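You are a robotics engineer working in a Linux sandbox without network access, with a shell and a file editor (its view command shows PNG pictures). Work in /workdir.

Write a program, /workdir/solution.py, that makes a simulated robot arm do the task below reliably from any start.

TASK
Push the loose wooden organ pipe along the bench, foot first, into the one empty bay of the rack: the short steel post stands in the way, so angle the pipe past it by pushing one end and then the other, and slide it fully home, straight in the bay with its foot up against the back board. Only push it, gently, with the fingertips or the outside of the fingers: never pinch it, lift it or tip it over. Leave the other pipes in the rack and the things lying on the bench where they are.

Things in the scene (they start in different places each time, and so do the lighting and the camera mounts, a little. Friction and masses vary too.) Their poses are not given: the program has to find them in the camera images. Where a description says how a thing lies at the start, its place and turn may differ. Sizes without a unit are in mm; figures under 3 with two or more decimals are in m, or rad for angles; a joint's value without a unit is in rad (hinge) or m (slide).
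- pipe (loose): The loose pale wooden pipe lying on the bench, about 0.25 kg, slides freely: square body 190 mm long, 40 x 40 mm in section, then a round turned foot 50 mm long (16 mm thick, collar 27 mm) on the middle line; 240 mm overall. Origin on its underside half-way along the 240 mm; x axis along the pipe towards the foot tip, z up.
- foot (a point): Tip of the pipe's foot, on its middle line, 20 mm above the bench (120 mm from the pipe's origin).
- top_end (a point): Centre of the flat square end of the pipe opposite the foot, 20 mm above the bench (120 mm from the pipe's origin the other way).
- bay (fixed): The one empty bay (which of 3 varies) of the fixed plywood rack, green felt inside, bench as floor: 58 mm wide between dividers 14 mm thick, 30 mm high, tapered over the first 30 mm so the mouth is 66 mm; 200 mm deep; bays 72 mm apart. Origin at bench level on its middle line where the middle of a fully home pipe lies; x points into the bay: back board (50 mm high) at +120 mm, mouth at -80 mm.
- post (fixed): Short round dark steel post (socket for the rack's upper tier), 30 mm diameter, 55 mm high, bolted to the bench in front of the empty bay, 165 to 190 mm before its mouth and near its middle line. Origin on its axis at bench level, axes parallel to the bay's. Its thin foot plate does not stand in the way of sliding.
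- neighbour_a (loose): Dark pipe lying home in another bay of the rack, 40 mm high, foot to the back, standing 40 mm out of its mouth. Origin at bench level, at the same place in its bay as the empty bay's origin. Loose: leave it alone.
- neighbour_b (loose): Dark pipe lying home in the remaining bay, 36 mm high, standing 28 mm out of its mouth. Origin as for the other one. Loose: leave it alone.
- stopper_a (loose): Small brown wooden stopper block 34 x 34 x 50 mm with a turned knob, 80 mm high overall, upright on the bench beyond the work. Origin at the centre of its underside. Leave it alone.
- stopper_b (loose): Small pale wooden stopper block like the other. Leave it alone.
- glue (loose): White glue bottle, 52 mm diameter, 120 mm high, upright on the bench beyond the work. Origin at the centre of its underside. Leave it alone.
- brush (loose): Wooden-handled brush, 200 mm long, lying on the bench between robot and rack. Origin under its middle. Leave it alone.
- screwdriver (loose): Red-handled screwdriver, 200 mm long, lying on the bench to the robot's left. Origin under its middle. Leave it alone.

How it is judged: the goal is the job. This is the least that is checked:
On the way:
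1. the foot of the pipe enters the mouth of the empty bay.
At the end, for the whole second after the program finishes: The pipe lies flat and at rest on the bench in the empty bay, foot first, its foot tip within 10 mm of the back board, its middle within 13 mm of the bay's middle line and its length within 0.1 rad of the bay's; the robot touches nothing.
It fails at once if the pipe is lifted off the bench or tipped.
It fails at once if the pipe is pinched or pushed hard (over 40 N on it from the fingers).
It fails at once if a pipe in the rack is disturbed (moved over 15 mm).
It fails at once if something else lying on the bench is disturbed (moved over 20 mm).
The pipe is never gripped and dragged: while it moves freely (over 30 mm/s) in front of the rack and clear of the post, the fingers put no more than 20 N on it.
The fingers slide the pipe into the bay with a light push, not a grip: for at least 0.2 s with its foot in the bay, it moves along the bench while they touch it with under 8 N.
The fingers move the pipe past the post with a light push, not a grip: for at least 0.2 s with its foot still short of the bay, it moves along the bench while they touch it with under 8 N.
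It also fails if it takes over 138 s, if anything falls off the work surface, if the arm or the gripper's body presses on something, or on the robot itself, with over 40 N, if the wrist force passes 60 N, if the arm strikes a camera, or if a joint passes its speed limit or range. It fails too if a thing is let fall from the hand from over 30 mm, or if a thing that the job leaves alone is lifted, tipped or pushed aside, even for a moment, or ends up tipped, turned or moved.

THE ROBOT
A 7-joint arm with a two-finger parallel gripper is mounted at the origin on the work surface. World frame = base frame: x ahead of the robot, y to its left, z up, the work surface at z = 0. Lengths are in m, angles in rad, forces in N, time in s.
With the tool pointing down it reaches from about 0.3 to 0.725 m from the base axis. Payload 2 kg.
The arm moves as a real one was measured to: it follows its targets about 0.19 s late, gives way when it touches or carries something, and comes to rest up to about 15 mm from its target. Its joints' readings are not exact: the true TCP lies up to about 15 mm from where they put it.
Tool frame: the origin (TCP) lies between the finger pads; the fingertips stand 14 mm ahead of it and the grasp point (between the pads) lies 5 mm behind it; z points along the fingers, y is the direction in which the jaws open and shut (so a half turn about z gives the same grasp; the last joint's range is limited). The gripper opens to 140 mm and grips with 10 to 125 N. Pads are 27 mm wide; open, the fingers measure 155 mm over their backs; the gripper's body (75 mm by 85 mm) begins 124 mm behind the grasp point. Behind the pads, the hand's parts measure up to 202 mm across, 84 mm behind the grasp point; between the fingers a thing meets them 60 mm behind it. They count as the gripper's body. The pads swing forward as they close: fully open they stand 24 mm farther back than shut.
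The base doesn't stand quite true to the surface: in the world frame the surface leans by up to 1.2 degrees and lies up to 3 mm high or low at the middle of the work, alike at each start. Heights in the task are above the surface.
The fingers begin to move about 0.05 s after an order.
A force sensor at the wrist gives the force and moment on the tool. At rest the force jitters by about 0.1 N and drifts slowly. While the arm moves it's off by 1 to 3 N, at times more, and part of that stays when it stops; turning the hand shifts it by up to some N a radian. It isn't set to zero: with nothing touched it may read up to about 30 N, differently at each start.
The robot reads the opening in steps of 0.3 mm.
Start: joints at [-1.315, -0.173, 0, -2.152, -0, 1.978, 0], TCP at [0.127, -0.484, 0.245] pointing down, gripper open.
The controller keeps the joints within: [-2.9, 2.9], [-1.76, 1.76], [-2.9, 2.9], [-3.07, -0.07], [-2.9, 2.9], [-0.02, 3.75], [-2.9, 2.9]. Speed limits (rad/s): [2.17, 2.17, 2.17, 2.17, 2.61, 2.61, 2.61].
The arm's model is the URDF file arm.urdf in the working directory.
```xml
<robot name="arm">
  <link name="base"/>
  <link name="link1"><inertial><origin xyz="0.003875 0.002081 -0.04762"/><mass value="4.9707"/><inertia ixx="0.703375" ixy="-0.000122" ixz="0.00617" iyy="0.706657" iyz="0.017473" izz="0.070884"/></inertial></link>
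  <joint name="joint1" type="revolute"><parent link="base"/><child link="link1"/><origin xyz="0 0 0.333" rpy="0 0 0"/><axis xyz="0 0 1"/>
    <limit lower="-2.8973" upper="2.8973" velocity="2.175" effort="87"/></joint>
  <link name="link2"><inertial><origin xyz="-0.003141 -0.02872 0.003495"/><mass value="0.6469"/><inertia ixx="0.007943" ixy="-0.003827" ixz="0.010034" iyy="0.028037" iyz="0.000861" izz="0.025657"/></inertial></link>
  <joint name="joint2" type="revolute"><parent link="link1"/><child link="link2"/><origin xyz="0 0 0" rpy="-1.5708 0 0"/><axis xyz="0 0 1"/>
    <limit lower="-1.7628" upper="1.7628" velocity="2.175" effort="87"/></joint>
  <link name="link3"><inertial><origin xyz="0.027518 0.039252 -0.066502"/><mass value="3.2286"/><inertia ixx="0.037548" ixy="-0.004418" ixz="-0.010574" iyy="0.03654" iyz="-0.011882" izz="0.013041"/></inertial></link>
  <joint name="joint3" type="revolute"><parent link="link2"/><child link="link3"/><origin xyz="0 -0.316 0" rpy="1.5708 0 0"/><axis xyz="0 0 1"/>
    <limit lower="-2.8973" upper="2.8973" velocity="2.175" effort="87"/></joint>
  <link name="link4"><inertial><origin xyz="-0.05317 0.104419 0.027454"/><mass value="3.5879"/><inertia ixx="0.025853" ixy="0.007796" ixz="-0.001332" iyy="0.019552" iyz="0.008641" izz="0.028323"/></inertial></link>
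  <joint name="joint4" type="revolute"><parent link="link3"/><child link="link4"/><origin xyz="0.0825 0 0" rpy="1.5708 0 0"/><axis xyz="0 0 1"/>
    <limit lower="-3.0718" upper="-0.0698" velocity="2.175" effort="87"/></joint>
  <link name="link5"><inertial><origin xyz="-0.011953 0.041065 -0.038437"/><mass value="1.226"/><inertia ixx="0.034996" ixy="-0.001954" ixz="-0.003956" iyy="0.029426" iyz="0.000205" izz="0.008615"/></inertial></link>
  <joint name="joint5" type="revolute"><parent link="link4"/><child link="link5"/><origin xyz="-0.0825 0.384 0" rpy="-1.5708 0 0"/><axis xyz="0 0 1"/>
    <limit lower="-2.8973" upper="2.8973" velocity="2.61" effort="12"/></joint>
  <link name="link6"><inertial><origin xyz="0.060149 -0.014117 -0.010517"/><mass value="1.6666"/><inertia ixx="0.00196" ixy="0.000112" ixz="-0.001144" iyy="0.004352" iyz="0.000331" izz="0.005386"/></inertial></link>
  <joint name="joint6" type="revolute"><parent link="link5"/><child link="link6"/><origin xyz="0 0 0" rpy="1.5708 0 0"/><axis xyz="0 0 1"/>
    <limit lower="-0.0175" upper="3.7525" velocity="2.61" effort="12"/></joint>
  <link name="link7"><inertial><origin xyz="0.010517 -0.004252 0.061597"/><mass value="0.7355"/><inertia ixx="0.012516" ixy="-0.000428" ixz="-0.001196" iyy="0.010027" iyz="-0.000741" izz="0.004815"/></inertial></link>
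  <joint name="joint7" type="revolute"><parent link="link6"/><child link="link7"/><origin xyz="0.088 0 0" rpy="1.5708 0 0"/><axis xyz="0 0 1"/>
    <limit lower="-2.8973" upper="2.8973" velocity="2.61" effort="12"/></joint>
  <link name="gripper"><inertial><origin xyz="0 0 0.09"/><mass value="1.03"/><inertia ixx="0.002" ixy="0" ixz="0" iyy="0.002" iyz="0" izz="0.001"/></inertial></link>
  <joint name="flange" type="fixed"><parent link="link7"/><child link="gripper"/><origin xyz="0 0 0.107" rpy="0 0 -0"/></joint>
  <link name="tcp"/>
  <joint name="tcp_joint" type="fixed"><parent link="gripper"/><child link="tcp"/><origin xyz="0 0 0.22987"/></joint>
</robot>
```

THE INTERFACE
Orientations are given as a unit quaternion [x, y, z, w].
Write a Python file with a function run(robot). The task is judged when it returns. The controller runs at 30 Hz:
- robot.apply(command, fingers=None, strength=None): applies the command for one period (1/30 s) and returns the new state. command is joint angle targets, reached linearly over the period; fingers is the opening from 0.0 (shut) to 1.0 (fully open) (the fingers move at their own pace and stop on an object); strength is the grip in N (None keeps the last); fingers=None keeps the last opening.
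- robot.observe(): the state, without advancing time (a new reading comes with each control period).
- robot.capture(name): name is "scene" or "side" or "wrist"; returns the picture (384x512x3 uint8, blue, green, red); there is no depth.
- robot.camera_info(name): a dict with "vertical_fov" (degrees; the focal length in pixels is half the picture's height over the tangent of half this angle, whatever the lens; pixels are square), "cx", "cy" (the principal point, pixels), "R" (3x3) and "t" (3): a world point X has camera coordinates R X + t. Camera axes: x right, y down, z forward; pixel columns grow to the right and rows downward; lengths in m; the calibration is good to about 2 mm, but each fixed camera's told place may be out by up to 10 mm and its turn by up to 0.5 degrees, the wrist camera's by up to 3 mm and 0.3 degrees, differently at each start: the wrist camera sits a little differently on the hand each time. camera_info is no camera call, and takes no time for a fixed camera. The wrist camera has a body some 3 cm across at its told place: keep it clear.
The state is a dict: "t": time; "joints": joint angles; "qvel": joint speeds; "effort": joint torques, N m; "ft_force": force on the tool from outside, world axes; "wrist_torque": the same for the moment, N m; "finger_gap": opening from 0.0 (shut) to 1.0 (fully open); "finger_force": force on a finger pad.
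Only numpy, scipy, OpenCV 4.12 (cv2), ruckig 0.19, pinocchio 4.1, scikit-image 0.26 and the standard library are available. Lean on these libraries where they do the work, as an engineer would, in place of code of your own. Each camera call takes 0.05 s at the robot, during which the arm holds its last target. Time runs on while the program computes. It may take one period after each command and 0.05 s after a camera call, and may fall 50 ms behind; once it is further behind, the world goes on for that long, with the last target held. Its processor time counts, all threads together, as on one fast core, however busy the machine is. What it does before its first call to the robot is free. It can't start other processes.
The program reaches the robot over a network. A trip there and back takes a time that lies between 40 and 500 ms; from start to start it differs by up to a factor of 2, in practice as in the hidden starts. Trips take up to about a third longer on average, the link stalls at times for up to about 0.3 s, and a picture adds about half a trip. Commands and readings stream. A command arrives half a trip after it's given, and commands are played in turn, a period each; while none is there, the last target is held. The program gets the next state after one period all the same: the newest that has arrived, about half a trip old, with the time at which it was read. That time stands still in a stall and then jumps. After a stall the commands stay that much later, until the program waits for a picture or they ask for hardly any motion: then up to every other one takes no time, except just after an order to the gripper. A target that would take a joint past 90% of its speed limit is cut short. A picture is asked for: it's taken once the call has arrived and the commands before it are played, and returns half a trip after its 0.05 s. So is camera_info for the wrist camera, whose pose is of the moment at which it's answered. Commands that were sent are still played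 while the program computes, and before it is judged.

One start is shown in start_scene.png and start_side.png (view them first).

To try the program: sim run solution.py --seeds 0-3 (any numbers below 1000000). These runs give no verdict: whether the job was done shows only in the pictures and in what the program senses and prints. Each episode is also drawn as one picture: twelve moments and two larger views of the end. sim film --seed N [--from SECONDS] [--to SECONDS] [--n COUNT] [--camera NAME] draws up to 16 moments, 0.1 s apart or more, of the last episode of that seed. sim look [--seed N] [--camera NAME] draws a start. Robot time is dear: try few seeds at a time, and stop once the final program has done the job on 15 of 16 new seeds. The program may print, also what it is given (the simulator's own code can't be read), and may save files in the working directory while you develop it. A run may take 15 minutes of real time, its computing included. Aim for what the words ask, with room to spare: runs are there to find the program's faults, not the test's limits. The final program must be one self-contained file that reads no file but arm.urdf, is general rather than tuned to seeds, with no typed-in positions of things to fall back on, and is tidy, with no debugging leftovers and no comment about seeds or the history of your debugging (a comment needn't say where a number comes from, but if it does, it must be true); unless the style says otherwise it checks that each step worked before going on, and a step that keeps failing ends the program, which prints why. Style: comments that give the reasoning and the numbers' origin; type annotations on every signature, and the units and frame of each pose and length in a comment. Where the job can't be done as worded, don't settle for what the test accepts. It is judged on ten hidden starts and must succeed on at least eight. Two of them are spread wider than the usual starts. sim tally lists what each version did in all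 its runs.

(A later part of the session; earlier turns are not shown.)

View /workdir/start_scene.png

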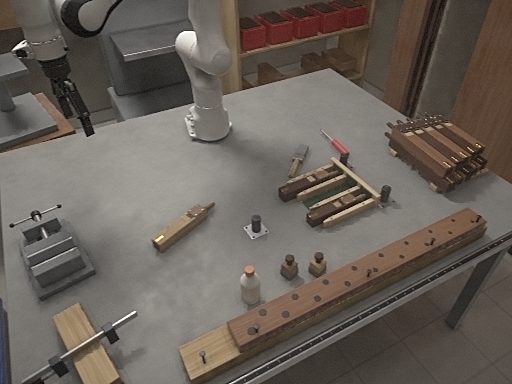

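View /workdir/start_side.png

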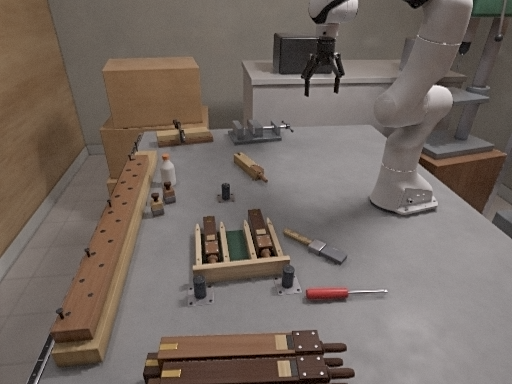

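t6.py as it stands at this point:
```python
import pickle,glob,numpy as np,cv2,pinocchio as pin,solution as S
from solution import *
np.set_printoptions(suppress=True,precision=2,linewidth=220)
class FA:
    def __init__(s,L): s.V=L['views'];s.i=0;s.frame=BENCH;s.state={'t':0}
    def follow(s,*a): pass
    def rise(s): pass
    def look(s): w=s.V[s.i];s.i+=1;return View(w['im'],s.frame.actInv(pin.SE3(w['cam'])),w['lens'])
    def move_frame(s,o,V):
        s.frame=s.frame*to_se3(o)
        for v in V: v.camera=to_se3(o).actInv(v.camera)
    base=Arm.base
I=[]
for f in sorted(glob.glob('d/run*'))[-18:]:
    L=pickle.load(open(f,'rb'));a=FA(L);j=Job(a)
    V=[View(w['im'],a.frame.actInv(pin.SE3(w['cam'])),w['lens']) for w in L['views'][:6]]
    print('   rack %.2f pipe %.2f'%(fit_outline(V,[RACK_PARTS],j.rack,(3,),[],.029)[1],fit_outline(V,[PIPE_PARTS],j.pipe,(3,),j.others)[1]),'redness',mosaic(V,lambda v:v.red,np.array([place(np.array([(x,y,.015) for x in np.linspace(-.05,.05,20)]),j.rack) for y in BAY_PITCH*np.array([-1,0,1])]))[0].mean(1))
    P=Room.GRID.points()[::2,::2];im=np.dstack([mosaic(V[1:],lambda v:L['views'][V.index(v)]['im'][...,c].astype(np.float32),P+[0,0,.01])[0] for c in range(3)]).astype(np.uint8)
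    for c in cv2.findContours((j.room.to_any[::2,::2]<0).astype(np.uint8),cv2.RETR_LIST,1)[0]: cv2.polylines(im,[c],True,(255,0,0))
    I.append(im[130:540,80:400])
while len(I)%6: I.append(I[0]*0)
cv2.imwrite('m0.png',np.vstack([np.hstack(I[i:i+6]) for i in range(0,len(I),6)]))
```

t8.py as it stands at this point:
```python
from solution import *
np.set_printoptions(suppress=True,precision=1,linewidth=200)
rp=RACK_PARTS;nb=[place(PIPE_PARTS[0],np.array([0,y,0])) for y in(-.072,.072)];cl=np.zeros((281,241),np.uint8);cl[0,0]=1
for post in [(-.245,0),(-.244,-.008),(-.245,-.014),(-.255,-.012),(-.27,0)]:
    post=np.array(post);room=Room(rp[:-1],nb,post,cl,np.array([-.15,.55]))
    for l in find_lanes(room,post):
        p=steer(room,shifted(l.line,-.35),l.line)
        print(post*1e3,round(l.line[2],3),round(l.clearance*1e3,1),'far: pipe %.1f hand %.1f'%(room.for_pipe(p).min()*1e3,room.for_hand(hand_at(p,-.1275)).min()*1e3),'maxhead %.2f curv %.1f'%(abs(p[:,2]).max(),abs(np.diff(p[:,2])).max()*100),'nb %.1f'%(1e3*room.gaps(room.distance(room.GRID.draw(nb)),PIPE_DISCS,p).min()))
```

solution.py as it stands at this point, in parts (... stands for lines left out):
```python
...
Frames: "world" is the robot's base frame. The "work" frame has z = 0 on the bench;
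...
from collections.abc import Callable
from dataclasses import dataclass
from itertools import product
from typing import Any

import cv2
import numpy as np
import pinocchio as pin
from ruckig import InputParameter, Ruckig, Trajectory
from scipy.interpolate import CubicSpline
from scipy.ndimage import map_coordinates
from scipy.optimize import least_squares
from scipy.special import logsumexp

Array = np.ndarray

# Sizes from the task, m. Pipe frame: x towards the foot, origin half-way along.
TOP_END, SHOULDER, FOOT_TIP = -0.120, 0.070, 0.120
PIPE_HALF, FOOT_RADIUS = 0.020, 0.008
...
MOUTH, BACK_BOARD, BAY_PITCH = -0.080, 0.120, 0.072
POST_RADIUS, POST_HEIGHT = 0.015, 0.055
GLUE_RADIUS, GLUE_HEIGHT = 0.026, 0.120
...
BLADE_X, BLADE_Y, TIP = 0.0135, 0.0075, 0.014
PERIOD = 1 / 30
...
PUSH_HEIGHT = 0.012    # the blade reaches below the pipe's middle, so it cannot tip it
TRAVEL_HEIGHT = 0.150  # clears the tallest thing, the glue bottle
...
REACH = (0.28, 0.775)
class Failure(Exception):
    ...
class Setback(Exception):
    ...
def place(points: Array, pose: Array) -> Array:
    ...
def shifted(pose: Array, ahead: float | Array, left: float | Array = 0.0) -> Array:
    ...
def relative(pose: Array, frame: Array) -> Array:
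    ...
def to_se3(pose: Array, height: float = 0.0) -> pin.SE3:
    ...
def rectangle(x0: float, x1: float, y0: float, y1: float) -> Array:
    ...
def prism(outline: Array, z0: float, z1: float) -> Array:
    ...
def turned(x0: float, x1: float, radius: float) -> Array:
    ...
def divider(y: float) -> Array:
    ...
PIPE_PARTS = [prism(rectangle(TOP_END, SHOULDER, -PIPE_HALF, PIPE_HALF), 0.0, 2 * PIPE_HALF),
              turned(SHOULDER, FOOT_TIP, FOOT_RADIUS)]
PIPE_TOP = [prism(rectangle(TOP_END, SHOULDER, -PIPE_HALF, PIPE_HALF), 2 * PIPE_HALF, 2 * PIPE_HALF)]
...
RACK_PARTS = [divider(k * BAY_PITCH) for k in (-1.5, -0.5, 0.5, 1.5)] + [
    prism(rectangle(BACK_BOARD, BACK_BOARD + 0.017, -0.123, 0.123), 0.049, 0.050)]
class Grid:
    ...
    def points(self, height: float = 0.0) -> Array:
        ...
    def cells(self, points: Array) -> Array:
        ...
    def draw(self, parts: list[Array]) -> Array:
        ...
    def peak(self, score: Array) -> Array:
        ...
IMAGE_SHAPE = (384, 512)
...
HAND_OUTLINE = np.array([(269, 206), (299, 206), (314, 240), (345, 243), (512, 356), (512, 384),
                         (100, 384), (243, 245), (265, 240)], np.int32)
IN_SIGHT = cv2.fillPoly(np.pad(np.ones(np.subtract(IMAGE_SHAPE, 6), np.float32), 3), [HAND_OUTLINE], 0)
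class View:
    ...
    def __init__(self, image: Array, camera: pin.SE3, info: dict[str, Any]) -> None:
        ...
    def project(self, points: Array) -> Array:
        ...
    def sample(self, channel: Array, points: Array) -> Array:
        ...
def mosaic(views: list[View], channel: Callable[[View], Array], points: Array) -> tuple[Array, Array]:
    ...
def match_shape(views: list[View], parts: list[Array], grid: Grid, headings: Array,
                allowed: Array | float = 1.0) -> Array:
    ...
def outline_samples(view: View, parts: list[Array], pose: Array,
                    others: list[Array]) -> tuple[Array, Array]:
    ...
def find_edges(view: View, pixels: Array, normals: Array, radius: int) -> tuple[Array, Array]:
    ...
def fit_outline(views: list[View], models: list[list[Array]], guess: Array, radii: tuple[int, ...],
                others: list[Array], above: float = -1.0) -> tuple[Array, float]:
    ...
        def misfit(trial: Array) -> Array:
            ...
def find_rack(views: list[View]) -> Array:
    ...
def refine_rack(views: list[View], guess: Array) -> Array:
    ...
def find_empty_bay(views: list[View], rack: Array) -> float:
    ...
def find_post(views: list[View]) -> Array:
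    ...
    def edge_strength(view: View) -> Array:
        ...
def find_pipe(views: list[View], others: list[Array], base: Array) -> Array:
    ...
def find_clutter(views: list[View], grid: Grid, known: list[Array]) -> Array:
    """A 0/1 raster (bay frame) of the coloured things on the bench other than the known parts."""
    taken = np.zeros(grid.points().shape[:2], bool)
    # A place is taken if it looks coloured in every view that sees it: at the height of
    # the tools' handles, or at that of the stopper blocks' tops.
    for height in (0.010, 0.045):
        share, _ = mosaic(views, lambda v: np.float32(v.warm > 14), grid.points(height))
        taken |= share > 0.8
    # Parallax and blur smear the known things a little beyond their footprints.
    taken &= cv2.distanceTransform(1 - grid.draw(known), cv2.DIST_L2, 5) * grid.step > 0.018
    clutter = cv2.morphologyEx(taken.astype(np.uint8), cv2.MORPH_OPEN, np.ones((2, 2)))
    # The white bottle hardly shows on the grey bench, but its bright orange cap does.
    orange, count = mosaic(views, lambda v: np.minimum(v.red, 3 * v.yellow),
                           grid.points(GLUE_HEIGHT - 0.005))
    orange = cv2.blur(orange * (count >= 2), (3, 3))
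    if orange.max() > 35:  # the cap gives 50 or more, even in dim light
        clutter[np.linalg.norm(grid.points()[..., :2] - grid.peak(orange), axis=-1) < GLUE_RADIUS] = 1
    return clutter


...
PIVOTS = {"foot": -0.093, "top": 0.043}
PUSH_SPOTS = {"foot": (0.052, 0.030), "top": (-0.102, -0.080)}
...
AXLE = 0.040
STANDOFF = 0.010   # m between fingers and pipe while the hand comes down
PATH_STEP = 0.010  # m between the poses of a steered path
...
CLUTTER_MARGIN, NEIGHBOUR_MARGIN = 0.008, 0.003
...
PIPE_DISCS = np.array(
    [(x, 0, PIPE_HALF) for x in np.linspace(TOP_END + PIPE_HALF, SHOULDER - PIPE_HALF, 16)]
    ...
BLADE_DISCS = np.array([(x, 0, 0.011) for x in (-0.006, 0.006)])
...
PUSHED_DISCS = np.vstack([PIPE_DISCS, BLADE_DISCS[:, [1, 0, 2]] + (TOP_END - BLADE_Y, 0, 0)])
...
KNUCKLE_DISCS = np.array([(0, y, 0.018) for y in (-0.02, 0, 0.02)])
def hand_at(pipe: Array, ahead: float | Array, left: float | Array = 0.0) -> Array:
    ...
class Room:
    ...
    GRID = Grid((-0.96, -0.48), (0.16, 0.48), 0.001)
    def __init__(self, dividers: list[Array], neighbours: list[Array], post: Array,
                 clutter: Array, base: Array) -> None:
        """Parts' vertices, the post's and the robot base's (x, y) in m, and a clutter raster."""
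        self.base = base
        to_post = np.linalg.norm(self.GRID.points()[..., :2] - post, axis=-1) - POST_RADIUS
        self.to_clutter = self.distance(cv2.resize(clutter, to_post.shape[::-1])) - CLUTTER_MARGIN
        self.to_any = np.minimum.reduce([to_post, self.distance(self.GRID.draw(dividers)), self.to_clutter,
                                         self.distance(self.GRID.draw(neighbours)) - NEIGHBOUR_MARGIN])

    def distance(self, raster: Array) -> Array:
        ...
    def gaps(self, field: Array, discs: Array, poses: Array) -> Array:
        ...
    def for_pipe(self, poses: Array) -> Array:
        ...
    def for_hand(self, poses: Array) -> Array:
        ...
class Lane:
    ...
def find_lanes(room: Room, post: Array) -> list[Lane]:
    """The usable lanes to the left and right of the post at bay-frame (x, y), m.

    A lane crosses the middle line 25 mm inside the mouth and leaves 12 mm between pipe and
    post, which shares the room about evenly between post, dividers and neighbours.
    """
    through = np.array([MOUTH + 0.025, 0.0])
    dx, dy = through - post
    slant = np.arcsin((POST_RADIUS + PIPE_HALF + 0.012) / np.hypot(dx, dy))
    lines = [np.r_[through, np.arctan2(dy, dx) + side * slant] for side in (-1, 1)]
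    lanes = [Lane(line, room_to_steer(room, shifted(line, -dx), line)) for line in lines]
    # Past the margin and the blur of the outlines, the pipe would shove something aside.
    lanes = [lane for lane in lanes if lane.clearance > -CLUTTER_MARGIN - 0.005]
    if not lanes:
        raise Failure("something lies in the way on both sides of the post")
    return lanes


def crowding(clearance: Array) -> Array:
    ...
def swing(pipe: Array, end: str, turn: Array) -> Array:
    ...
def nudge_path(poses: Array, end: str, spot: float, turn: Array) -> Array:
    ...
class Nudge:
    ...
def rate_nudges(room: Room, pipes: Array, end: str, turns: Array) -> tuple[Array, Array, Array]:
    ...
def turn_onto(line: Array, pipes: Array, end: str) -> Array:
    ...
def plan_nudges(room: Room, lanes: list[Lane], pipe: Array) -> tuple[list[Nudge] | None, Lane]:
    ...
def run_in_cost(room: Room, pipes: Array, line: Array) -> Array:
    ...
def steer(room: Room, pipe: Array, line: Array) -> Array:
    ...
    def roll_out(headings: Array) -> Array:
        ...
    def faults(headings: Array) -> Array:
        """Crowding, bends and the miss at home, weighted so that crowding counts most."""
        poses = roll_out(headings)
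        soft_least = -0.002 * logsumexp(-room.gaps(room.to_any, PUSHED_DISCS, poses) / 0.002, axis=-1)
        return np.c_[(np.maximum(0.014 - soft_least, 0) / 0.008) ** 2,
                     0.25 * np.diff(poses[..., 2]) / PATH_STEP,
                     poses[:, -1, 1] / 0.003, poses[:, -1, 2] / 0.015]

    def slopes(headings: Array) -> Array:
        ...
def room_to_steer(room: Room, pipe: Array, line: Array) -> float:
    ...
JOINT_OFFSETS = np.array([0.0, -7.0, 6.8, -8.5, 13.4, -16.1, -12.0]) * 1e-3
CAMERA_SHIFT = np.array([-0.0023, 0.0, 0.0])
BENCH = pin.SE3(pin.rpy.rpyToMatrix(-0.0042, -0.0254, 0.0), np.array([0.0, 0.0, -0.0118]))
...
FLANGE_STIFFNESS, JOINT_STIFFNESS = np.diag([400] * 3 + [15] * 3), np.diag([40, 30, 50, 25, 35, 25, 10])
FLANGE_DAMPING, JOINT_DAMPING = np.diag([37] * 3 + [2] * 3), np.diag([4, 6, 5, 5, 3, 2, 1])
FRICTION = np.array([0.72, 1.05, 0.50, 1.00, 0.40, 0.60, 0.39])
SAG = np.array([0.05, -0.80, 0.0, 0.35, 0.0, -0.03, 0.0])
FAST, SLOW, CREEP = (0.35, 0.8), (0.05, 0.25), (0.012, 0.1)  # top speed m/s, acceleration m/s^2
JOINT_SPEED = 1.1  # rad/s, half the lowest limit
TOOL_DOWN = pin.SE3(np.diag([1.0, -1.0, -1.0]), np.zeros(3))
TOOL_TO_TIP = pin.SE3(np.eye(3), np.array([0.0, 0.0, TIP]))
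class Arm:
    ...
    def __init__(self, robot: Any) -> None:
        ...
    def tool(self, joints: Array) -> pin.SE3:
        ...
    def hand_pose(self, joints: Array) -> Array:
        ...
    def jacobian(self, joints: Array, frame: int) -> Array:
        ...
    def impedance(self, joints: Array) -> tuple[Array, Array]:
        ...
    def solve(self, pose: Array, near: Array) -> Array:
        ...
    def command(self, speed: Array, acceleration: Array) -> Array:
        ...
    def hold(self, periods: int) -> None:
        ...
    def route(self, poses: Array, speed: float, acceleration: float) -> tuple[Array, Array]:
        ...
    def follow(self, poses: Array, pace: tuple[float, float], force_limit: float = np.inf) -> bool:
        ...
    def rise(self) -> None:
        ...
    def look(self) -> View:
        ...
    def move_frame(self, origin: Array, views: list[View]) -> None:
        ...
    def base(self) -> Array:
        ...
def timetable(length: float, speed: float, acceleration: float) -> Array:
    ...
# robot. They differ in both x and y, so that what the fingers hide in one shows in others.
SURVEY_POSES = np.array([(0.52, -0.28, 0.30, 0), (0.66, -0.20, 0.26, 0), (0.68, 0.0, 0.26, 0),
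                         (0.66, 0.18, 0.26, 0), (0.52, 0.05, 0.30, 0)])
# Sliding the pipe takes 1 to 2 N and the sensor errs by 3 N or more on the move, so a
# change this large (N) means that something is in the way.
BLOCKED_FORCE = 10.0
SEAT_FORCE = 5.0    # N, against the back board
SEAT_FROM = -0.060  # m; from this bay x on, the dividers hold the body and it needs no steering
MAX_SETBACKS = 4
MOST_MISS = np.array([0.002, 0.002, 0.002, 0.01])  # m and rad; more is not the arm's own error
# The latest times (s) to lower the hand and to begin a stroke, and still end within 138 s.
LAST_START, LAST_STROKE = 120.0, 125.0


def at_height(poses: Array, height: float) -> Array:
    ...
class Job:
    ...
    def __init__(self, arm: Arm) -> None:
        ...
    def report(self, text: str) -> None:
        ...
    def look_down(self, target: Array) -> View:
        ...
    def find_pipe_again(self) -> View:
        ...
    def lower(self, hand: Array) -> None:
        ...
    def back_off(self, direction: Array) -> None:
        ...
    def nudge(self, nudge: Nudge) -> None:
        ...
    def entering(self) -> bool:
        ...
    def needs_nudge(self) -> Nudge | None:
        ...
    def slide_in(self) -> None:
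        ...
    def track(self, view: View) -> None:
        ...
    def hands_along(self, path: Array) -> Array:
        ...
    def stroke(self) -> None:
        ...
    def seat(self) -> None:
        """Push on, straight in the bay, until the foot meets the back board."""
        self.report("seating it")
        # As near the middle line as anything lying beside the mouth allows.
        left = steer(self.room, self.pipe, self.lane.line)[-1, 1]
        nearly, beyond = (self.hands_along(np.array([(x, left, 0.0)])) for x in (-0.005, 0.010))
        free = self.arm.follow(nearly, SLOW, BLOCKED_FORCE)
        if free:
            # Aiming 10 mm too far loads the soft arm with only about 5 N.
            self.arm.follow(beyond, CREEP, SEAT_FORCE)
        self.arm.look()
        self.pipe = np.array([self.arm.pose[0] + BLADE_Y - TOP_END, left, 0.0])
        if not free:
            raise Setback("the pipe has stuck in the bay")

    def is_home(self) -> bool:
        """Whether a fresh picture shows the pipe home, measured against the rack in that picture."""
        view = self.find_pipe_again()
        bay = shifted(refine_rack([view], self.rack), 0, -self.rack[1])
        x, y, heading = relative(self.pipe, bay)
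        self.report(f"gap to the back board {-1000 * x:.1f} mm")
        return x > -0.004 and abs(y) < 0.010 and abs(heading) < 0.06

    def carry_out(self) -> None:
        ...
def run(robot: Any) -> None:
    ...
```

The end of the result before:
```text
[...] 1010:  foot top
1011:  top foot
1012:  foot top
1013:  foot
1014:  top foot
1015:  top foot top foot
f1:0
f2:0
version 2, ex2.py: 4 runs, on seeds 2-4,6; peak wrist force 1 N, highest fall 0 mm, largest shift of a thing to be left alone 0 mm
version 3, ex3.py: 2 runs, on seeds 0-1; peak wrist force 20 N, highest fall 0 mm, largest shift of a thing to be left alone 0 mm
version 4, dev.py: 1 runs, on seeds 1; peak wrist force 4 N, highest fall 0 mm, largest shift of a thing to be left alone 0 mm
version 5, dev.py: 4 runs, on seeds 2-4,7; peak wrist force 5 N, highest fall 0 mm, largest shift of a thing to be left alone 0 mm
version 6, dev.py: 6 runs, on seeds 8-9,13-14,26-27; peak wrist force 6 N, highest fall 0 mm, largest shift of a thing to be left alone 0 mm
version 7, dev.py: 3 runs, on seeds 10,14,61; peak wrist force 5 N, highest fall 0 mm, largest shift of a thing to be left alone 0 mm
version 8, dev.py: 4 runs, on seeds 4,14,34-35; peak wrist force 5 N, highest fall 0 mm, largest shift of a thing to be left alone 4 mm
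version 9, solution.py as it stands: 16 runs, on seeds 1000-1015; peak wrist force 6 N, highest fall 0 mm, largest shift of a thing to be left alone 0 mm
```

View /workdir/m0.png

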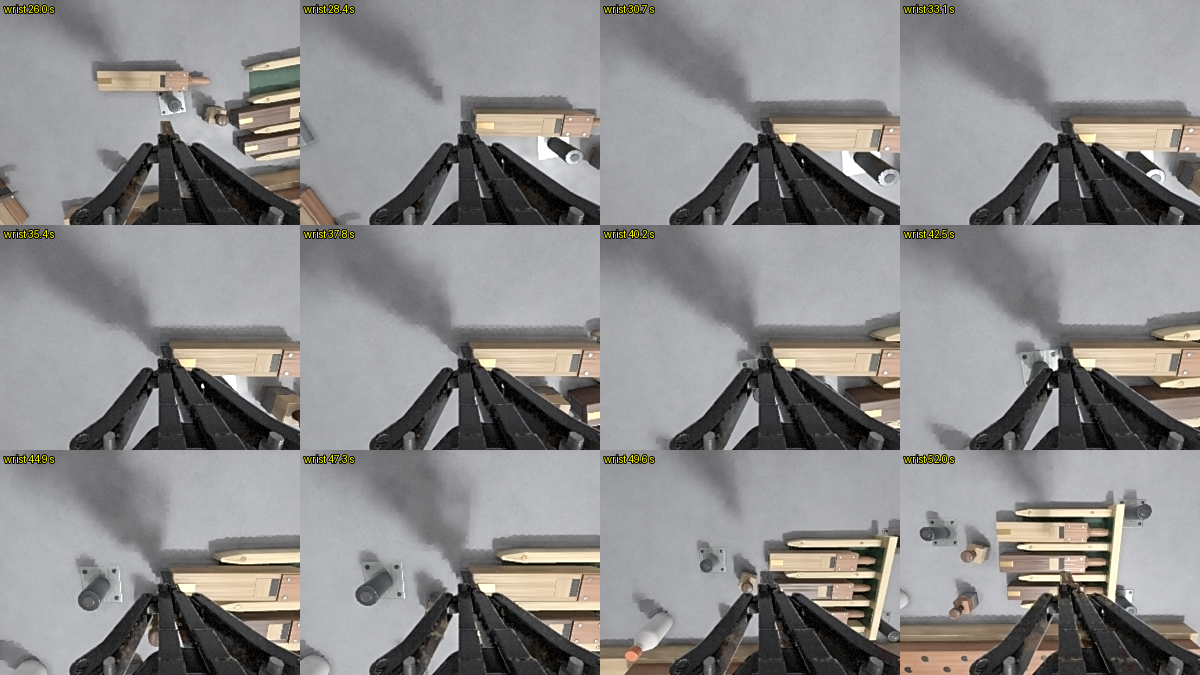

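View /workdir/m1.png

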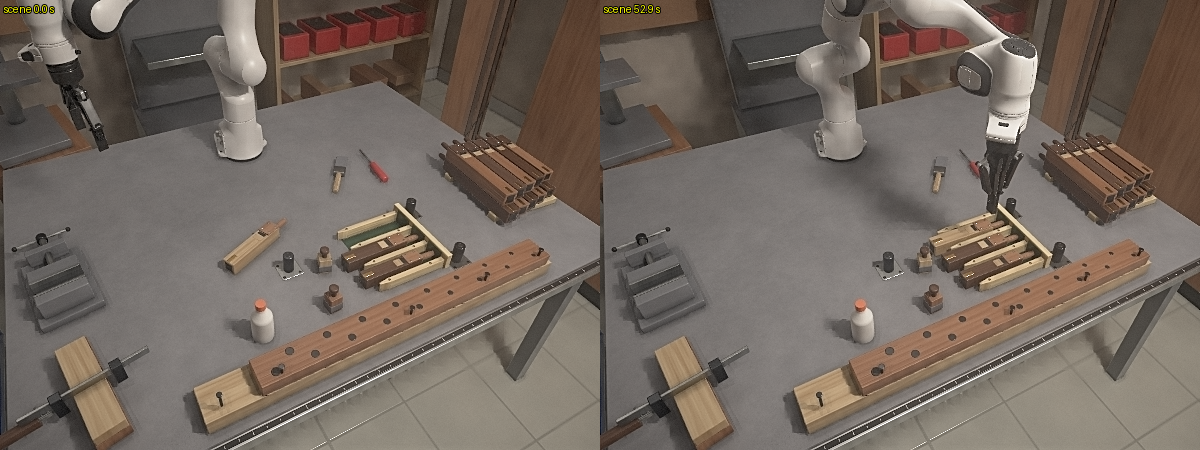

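```bash
cd /workdir; cat > t10.py <<'E'
exec(open('t6.py').read().split('I=[]')[0])
L=pickle.load(open('d/run_1799220335435.pkl','rb'));V=L['views'];fr=V[-1]['frame'];g=Grid((-.22,-.06),(-.04,.13),.0005);row=[]
j=Job(FA(L))
for w in (V[5],V[-4],V[-3],V[-2],V[-1]):
    v=View(w['im'],pin.SE3(np.linalg.inv(fr)@w['cam']),w['lens'])
    im=cv2.remap(w['im'],v.project(g.points(.01)).astype(np.float32),None,1);cv2.line(im,(160,0),(160,400),(0,0,255));cv2.line(im,(0,200),(400,200),(0,0,255))
    c=j.room.gaps(j.room.to_clutter,np.c_[g.points()[...,:2].reshape(-1,2),np.zeros(361*381)],np.zeros(3)).reshape(361,381)
    for k in cv2.findContours((c<-.008).astype(np.uint8),cv2.RETR_LIST,1)[0]: cv2.polylines(im,[k],True,(255,0,0))
    row.append(im)
cv2.imwrite('m0.png',np.hstack(row))
p=V[-3]['pipe'];path=steer(j.room,p,j.lanes[-1].line);print(np.c_[path*1e3,j.room.gaps(j.room.to_clutter,PUSHED_DISCS,path).min(1)*1e3])
st=np.linspace(p,[-.005,path[-1,1],0],6);print(np.c_[st*1e3,j.room.gaps(j.room.to_clutter,PUSHED_DISCS,st).min(1)*1e3])
E
python3 t10.py
```

View /workdir/m0.png

```text
  0.0 s  pipe (-648, -97) mm -1.072 rad  post at [-245.   -6.] mm, room in the lanes [-10.  -0.] mm
[[-50.65  -2.77  77.96   3.43]
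 [-40.67  -2.11  81.19   3.8 ]
 [-30.69  -1.41  84.42   4.2 ]
 [-20.74  -0.38  79.27   3.51]
 [-10.81   0.88  65.74   2.05]
 [ -0.86   2.01  52.21  -0.36]]
[[-50.65  -2.77  77.96   3.43]
 [-41.52  -1.82  62.37   1.92]
 [-32.39  -0.86  46.78   0.12]
 [-23.26   0.1   31.18  -1.96]
 [-14.13   1.05  15.59  -4.12]
 [ -5.     2.01   0.    -7.02]]
```

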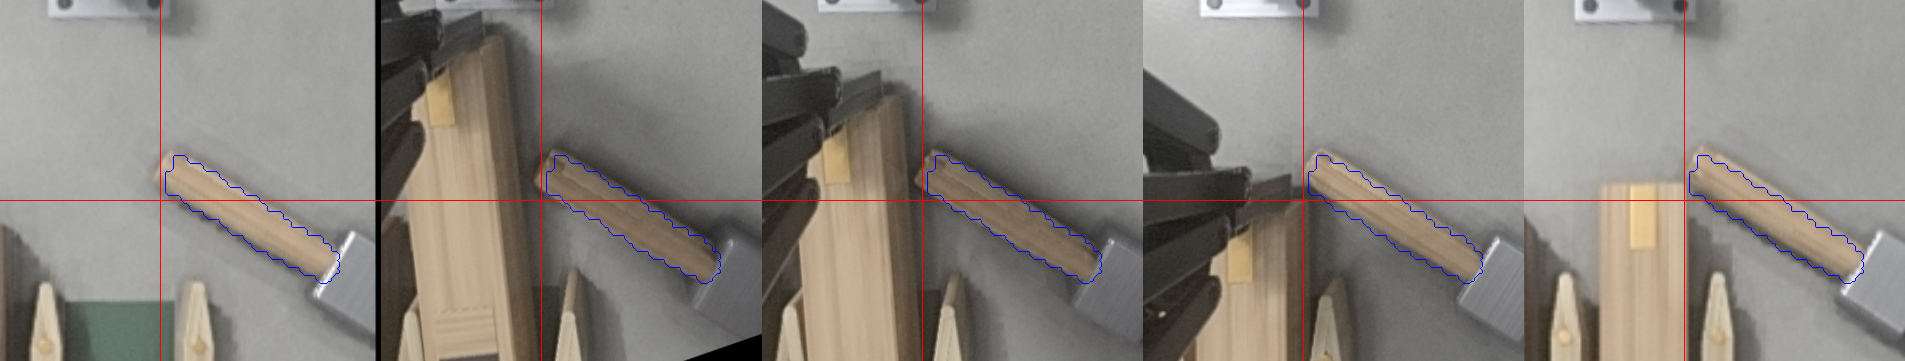

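```bash
cd /workdir; python3 - <<'E'
s=open('solution.py').read()
def rep(a,b,n=1):
    global s
    assert s.count(a)==n,a
    s=s.replace(a,b)
rep('from scipy.ndimage import map_coordinates','from scipy.ndimage import binary_opening, map_coordinates, zoom')
rep('cv2.morphologyEx(taken.astype(np.uint8), cv2.MORPH_OPEN, np.ones((2, 2)))','binary_opening(taken, np.ones((2, 2))).astype(np.uint8)')
rep('''        self.to_clutter = self.distance(cv2.resize(clutter, to_post.shape[::-1])) - CLUTTER_MARGIN
''','''        fine = zoom(np.float32(clutter), np.divide(to_post.shape, clutter.shape), order=1) > 0.3
        self.to_clutter = self.distance(fine.astype(np.uint8)) - CLUTTER_MARGIN
''')
rep('''the post's and the robot base's (x, y) in m, and a clutter raster."""''','''the post's and the base's (x, y) in m, and a coarse raster of GRID's area."""''')
rep('poses[:, -1, 1] / 0.003, poses[:, -1, 2] / 0.015]','poses[:, -1, 1] / 0.006, poses[:, -1, 2] / 0.005]')
rep('''        # As near the middle line as anything lying beside the mouth allows.
        left = steer(self.room, self.pipe, self.lane.line)[-1, 1]
        nearly, beyond = (self.hands_along(np.array([(x, left, 0.0)])) for x in (-0.005, 0.010))
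''','''        # Keep to a steered path to the last, as something may lie right beside the mouth.
        path = steer(self.room, self.pipe, self.lane.line)
        home = np.r_[0.0, path[-1, 1:]]
        nearly = self.hands_along(np.vstack([path[1:][path[1:, 0] < -0.012], shifted(home, -0.005)]))
        beyond = self.hands_along(shifted(home, 0.010)[None])
''')
rep('''        self.pipe = np.array([self.arm.pose[0] + BLADE_Y - TOP_END, left, 0.0])
''','''        self.pipe = np.r_[self.arm.pose[0] + BLADE_Y - TOP_END, home[1:]]
''')
rep('# m; from this bay x on, the dividers hold the body and it needs no steering','# m; from this bay x on, one last push takes the pipe home')
rep('''    # Past the margin and the blur of the outlines, the pipe would shove something aside.
    lanes = [lane for lane in lanes if lane.clearance > -CLUTTER_MARGIN - 0.005]''','''    # Beyond the berth, and 2 mm for the blur of the outlines, the pipe would shove something.
    lanes = [lane for lane in lanes if lane.clearance > -CLUTTER_MARGIN - 0.002]''')
open('solution.py','w').write(s)
E
cat >> t10.py <<'E'
path=steer(j.room,shifted(j.lanes[-1].line,-.3),j.lanes[-1].line);print(np.c_[path*1e3,j.room.gaps(j.room.to_clutter,PUSHED_DISCS,path).min(1)*1e3,j.room.for_pipe(path)*1e3][-16:])
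E
python3 t10.py; python3 t6.py | grep lanes | sed 's/.*mm, //' | tr '\n' ' '; python3 t8.py;python3 t10.py >/dev/null
```

View /workdir/m0.png

```text
  0.0 s  pipe (-648, -97) mm -1.072 rad  post at [-245.   -6.] mm, room in the lanes [-7.] mm
[[-50.65  -2.77  77.96  -1.  ]
 [-40.61  -2.71  98.54   1.37]
 [-30.58  -2.44 119.11   3.93]
 [-20.7   -0.88 108.34   2.48]
 [-10.88   1.67  66.22  -3.69]
 [ -0.97   3.81  24.1   -7.73]]
[[-50.65  -2.77  77.96  -1.  ]
 [-41.52  -1.46  62.37  -2.93]
 [-32.39  -0.14  46.78  -5.18]
 [-23.26   1.17  31.18  -7.7 ]
 [-14.13   2.49  15.59 -11.62]
 [ -5.     3.81   0.   -10.81]]
[[-150.81  -28.7   261.87   11.25    2.92]
 [-141.28  -25.6   246.93   11.05    3.2 ]
 [-131.71  -22.65  232.     10.68    2.  ]
 [-122.09  -19.84  217.06   10.16    1.93]
 [-112.52  -16.75  189.66    8.93    2.06]
 [-102.9   -13.7   156.02    7.08    2.56]
 [ -93.18  -10.98  122.38    4.89    2.81]
 [ -83.38   -8.59   88.74    2.37    2.37]
 [ -73.43   -7.57   84.98    2.06    2.06]
 [ -63.45   -6.89   89.77    2.51    2.51]
 [ -53.48   -6.16   94.55    3.01    2.85]
 [ -43.5    -5.38   99.34    3.56    2.63]
 [ -33.61   -3.79   82.03    1.4     1.4 ]
 [ -23.69   -2.27   61.96   -1.3    -1.3 ]
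 [ -13.75   -0.95   41.88   -4.01   -4.01]
 [  -3.78    0.17   21.81   -5.63   -5.63]]
room in the lanes [7. 6.] mm room in the lanes [6. 6.] mm room in the lanes [ 6. -4.] mm room in the lanes [7. 1.] mm room in the lanes [6. 7.] mm room in the lanes [6. 7.] mm room in the lanes [7.] mm room in the lanes [6. 6.] mm room in the lanes [-6.] mm room in the lanes [6. 7.] mm room in the lanes [6. 7.] mm room in the lanes [-7.] mm room in the lanes [7.] mm room in the lanes [-4.] mm room in the lanes [7. 1.] mm room in the lanes [7. 7.] mm room in the lanes [6. 6.] mm room in the lanes [-7.] mm [-245.    0.] -0.25 4.4 far: pipe 6.0 hand 1.7 maxhead 0.25 curv 6.9 nb 14.7
[-245.    0.] 0.25 4.4 far: pipe 6.0 hand 1.7 maxhead 0.25 curv 6.9 nb 14.7
[-244.   -8.] -0.209 6.6 far: pipe 6.8 hand 3.4 maxhead 0.21 curv 5.7 nb 17.8
[-244.   -8.] 0.293 0.8 far: pipe 4.7 hand -2.5 maxhead 0.29 curv 8.0 nb 11.2
[-245.  -14.] -0.176 7.0 far: pipe 7.1 hand 6.2 maxhead 0.18 curv 4.8 nb 20.0
[-245.  -14.] 0.323 -0.2 far: pipe 4.3 hand -12.5 maxhead 0.33 curv 8.2 nb 9.8
[-255.  -12.] -0.177 7.0 far: pipe 7.1 hand 12.1 maxhead 0.18 curv 4.9 nb 20.0
[-255.  -12.] 0.297 3.9 far: pipe 5.4 hand -3.7 maxhead 0.30 curv 7.7 nb 11.9
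[-270.    0.] -0.22 6.8 far: pipe 6.6 hand 15.0 maxhead 0.22 curv 6.0 nb 17.0
[-270.    0.] 0.22 6.8 far: pipe 6.7 hand 15.0 maxhead 0.22 curv 6.0 nb 17.0
```

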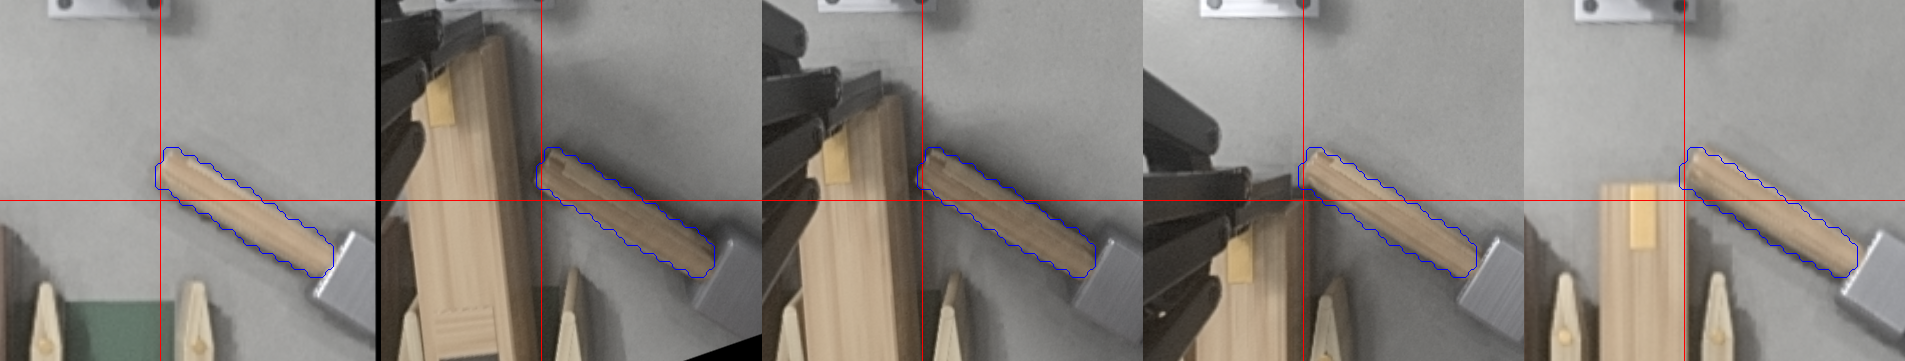

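```bash
cd /workdir; cp solution.py keep.py; for w in 0.008 0.012 0.016; do sed "s/poses\[:, -1, 2\] \/ 0.005\]/poses[:, -1, 2] \/ $w]/" keep.py > solution.py; echo $w; python3 t10.py | sed -n '1p;7p;26,29p'; done
```

```text
0.008
  0.0 s  pipe (-648, -97) mm -1.072 rad  post at [-245.   -6.] mm, room in the lanes [-5.] mm
 [ -0.96   3.37  39.31  -5.35]]
 [ -33.69   -3.48   91.89    1.97    1.97]
 [ -23.78   -1.98   75.42   -0.26   -0.26]
 [ -13.84   -0.65   58.94   -2.24   -2.24]
 [  -3.89    0.51   42.46   -4.45   -4.45]]
0.012
  0.0 s  pipe (-648, -97) mm -1.072 rad  post at [-245.   -6.] mm, room in the lanes [-3.] mm
 [ -0.93   2.73  59.08  -2.67]]
 [ -33.84   -2.75  103.65    2.29    2.29]
 [ -23.94   -1.3    91.79    0.69    0.69]
 [ -14.01    0.03   79.92   -0.38   -0.38]
 [  -4.08    1.24   68.06   -2.69   -2.69]]
0.016
  0.0 s  pipe (-648, -97) mm -1.072 rad  post at [-245.   -6.] mm, room in the lanes [-2.] mm
 [ -0.91   2.4   71.06  -1.51]]
 [ -33.94   -2.35  108.62    2.32    2.32]
 [ -24.03   -0.94   99.37    1.08    1.08]
 [ -14.11    0.37   90.11    0.51    0.51]
 [  -4.18    1.59   80.85   -1.61   -1.61]]
```

```bash
cd /workdir; sed "s/poses\[:, -1, 2\] \/ 0.005\]/poses[:, -1, 2] \/ 0.010]/; s/abs(heading) < 0.06$/abs(heading) < 0.075/" keep.py > solution.py; grep -n '0.075\|/ 0.010\]' solution.py; sim run solution.py --seeds 14 | cut -c1-140;  sim run solution.py --seeds 10 | cut -c1-140; sim tally | tail -1
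```

```text
583:                     poses[:, -1, 1] / 0.006, poses[:, -1, 2] / 0.010]
982:        return x > -0.004 and abs(y) < 0.010 and abs(heading) < 0.075
seed 14: ran (98.79 s, 2.58 s of it while the program computed)
  peaks (forces smoothed over 0.04 s; joint_speed as a share of its limit): {'wrist_N': 5.43, 'joint_speed': 0.44}
  printed:
     12.5 s  pipe (-648, -97) mm -1.072 rad  post at [-245.   -6.] mm, room in the lanes [-4.] mm
     16.3 s  pipe (-647, -97) mm -1.073 rad  pushing the foot end round by +0.70 rad
     26.8 s  pipe (-606, -50) mm -0.365 rad  pushing the top end round by +1.00 rad
     39.5 s  pipe (-600, -88) mm +0.642 rad  pushing the foot end round by -0.62 rad
     50.1 s  pipe (-583, -139) mm +0.020 rad  pushing the top end round by +0.27 rad
     59.3 s  pipe (-581, -149) mm +0.291 rad  sliding it in
     89.7 s  pipe (-49, -5) mm +0.088 rad  seating it
     96.9 s  pipe (1, 0) mm +0.036 rad  gap to the back board 0.1 mm
    Done: the pipe is home.
seed 14 drawn, picture: /workdir/pics/film_43_14.png
1 run
seed 10: ran (73.53 s, 1.5 s of it while the program computed)
  peaks (forces smoothed over 0.04 s; joint_speed as a share of its limit): {'wrist_N': 2.79, 'joint_speed': 0.4}
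  printed:
     13.8 s  pipe (-394, -171) mm +0.226 rad  post at [-265.    9.] mm, room in the lanes [-2.] mm
     16.8 s  pipe (-394, -171) mm +0.226 rad  pushing the top end round by -0.92 rad
     29.1 s  pipe (-385, -134) mm -0.700 rad  pushing the foot end round by +0.88 rad
     40.4 s  pipe (-365, -58) mm +0.188 rad  sliding it in
     63.9 s  pipe (-54, -5) mm +0.081 rad  seating it
     71.5 s  pipe (4, 1) mm +0.032 rad  gap to the back board -1.2 mm
    Done: the pipe is home.
seed 10 drawn, picture: /workdir/pics/film_44_10.png
1 run
version 10, solution.py as it stands: 2 runs, on seeds 10,14; peak wrist force 5 N, highest fall 0 mm, largest shift of a thing to be left alone 0 mm
```

```bash
cd /workdir; sim run solution.py --seeds 2000-2007 > f1; grep -e ran -e gap -e Done -e Stopped -e setback -e Error f1 | cut -c1-110; sim tally | tail -1; if [ $(grep -c Done f1) -ge 7 ]; then sim run solution.py --seeds 2008-2015 > f2; grep -e ran -e gap -e Done -e Stopped -e setback -e Error f2 | cut -c1-110; fi; sim tally | tail -1; grep -h peaks f1 f2 | awk '{print $(NF-2),$NF}' | sort -n | tail -1; awk '/^seed.*ran/{if(s)print s,e; s=$2;e=""} /pushing/{e=e" "$11} END{print s,e}' f1 f2; python3 -c "
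import cv2,glob,numpy as np
F=sorted(glob.glob('pics/film_*_20[01][0-9].png'),key=lambda f:f[-8:])
T=[cv2.imread(f)[675:1025,:500] for f in F]
cv2.imwrite('m0.png',np.vstack([np.hstack(T[i:i+4]) for i in range(0,16,4)]))"
```

View /workdir/m0.png

```text
seed 2000: ran (73.62 s, 0.84 s of it while the program computed)
     71.7 s  pipe (-1, 2) mm +0.001 rad  gap to the back board 0.9 mm
    Done: the pipe is home.
seed 2001: ran (69.29 s, 0.92 s of it while the program computed)
     67.4 s  pipe (1, 1) mm +0.001 rad  gap to the back board -0.3 mm
    Done: the pipe is home.
seed 2002: ran (72.56 s, 0.94 s of it while the program computed)
     70.6 s  pipe (2, 0) mm +0.001 rad  gap to the back board -0.6 mm
    Done: the pipe is home.
seed 2003: ran (68.83 s, 0.89 s of it while the program computed)
     66.8 s  pipe (5, -0) mm -0.009 rad  gap to the back board -1.6 mm
    Done: the pipe is home.
seed 2004: ran (65.08 s, 1.18 s of it while the program computed)
     63.1 s  pipe (3, -1) mm -0.006 rad  gap to the back board -1.4 mm
    Done: the pipe is home.
seed 2005: ran (66.8 s, 0.86 s of it while the program computed)
     64.9 s  pipe (1, -0) mm +0.002 rad  gap to the back board -0.4 mm
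    Done: the pipe is home.
seed 2006: ran (71.59 s, 0.76 s of it while the program computed)
     69.6 s  pipe (2, -1) mm -0.004 rad  gap to the back board -0.2 mm
    Done: the pipe is home.
seed 2007: ran (72.35 s, 0.99 s of it while the program computed)
     70.5 s  pipe (1, 0) mm -0.001 rad  gap to the back board -0.6 mm
    Done: the pipe is home.
version 10, solution.py as it stands: 10 runs, on seeds 10,14,2000-2007; peak wrist force 5 N, highest fall 0 mm, largest shift of a thing to be left alone 0 mm
seed 2008: ran (66.31 s, 0.83 s of it while the program computed)
     64.4 s  pipe (-0, 1) mm +0.007 rad  gap to the back board 0.4 mm
    Done: the pipe is home.
seed 2009: ran (77.41 s, 1.07 s of it while the program computed)
     75.4 s  pipe (1, -0) mm -0.003 rad  gap to the back board -0.4 mm
    Done: the pipe is home.
seed 2010: ran (59.16 s, 0.82 s of it while the program computed)
     57.3 s  pipe (1, 3) mm +0.003 rad  gap to the back board -0.2 mm
    Done: the pipe is home.
seed 2011: ran (81.99 s, 1.06 s of it while the program computed)
     80.0 s  pipe (1, -2) mm -0.004 rad  gap to the back board -0.7 mm
    Done: the pipe is home.
seed 2012: ran (76.1 s, 0.85 s of it while the program computed)
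     74.0 s  pipe (-0, 0) mm -0.006 rad  gap to the back board 1.3 mm
    Done: the pipe is home.
seed 2013: ran (73.84 s, 0.94 s of it while the program computed)
     71.8 s  pipe (2, 1) mm -0.002 rad  gap to the back board -1.3 mm
    Done: the pipe is home.
seed 2014: ran (62.44 s, 0.93 s of it while the program computed)
     60.5 s  pipe (3, -3) mm -0.010 rad  gap to the back board -1.8 mm
    Done: the pipe is home.
seed 2015: ran (69.77 s, 0.82 s of it while the program computed)
     67.7 s  pipe (1, 1) mm +0.005 rad  gap to the back board 0.3 mm
    Done: the pipe is home.
version 10, solution.py as it stands: 18 runs, on seeds 10,14,2000-2015; peak wrist force 5 N, highest fall 0 mm, largest shift of a thing to be left alone 0 mm
5.4, 0.39}
2000:  top foot
2001:  top foot
2002:  top foot
2003:  top foot
2004:  foot top
2005:  top foot
2006:  foot top
2007:  foot top
2008:  top foot
2009:  top foot
2010:  top
2011:  top foot top
2012:  foot top
2013:  foot top
2014:  foot
2015:  top foot
```

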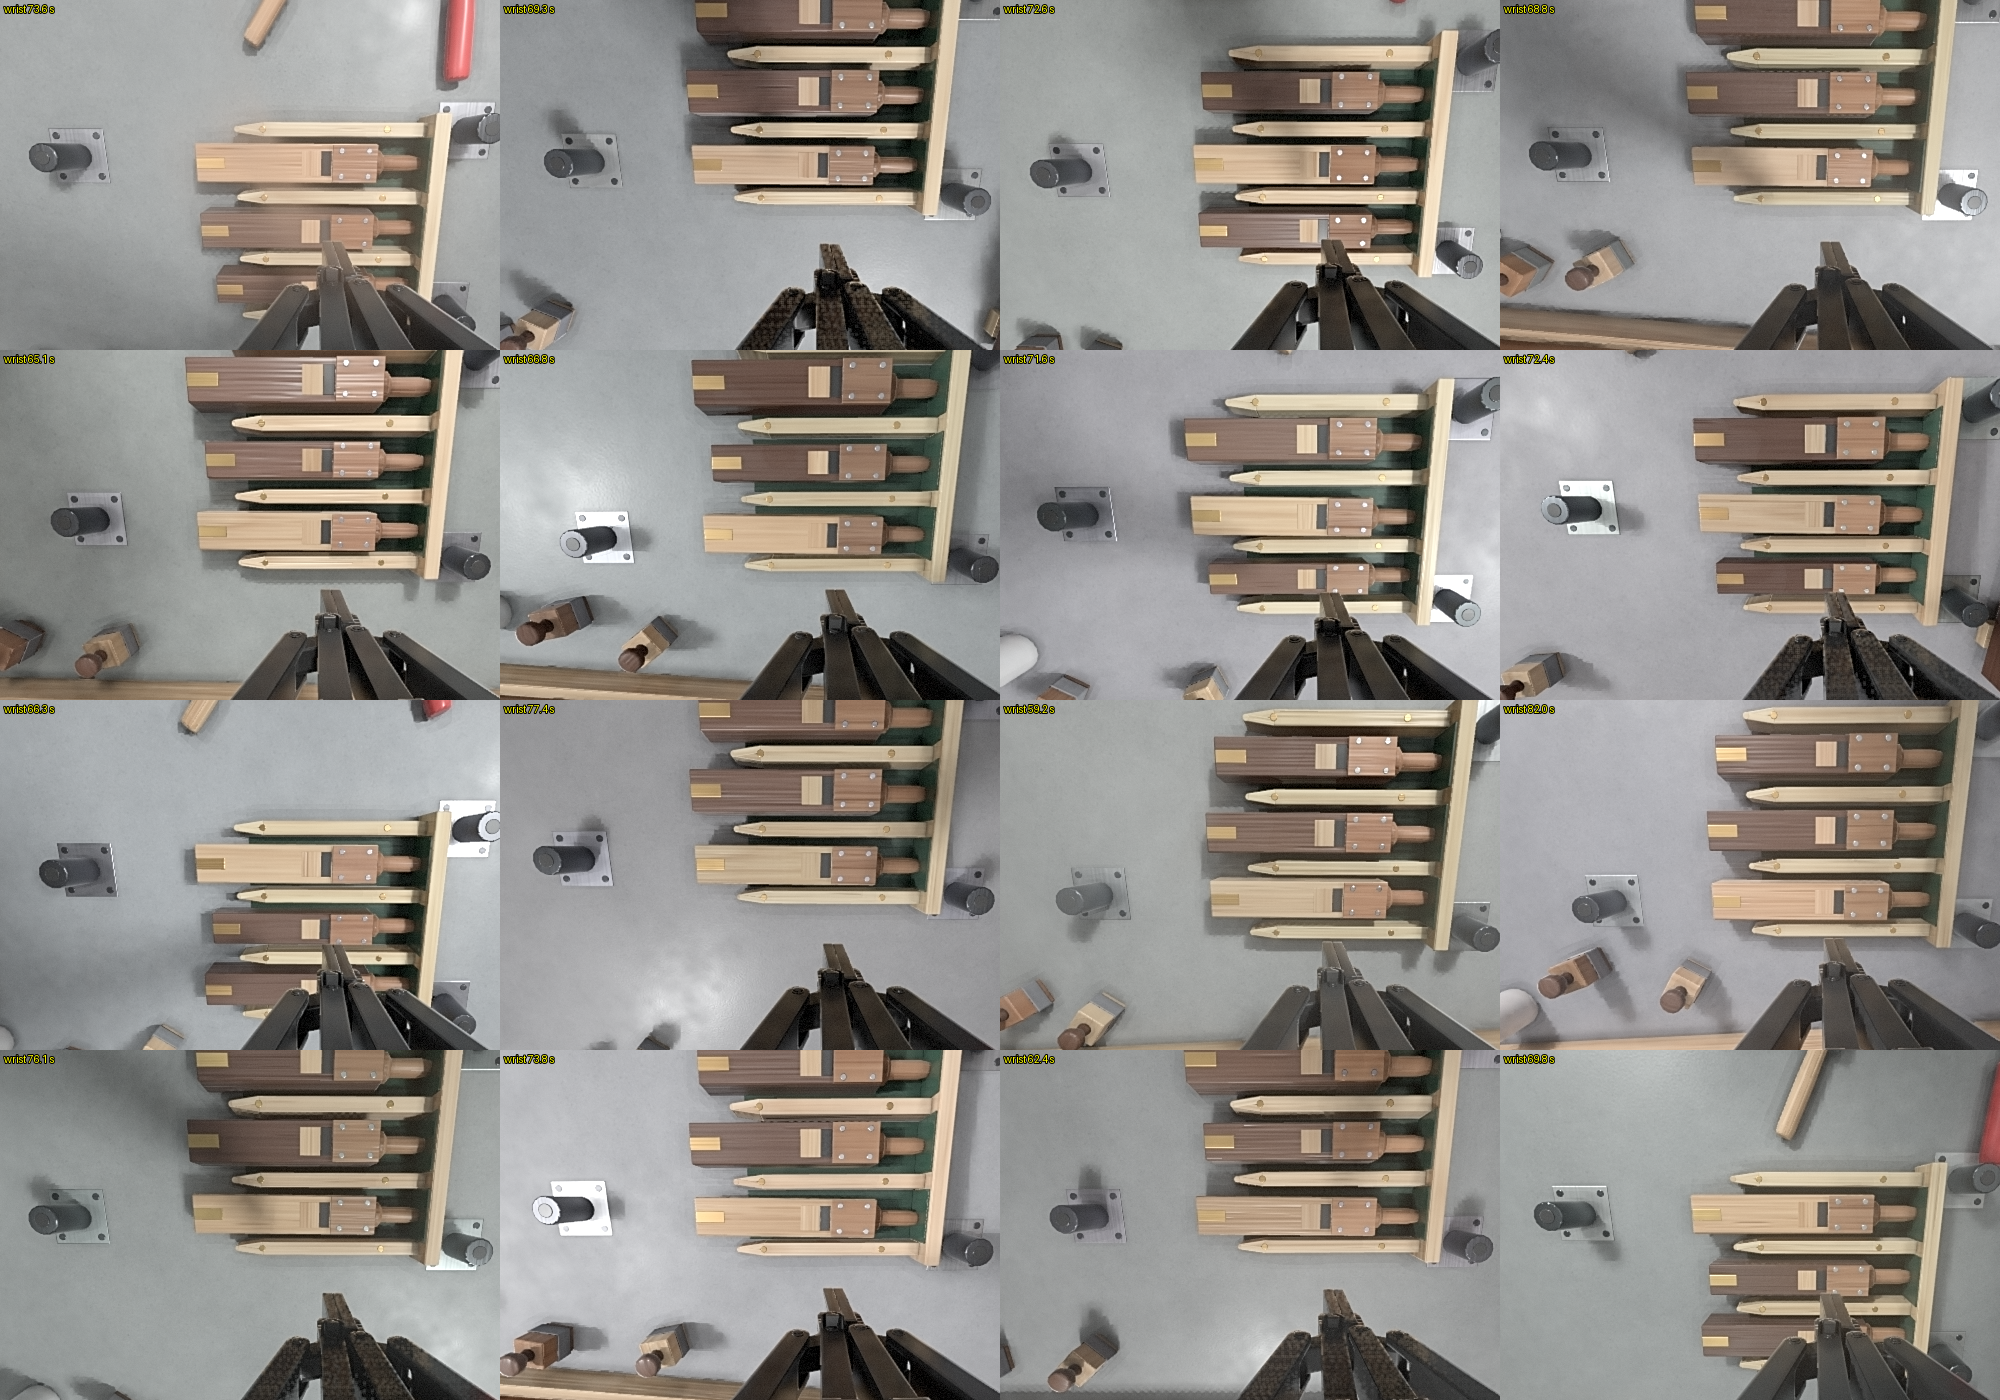

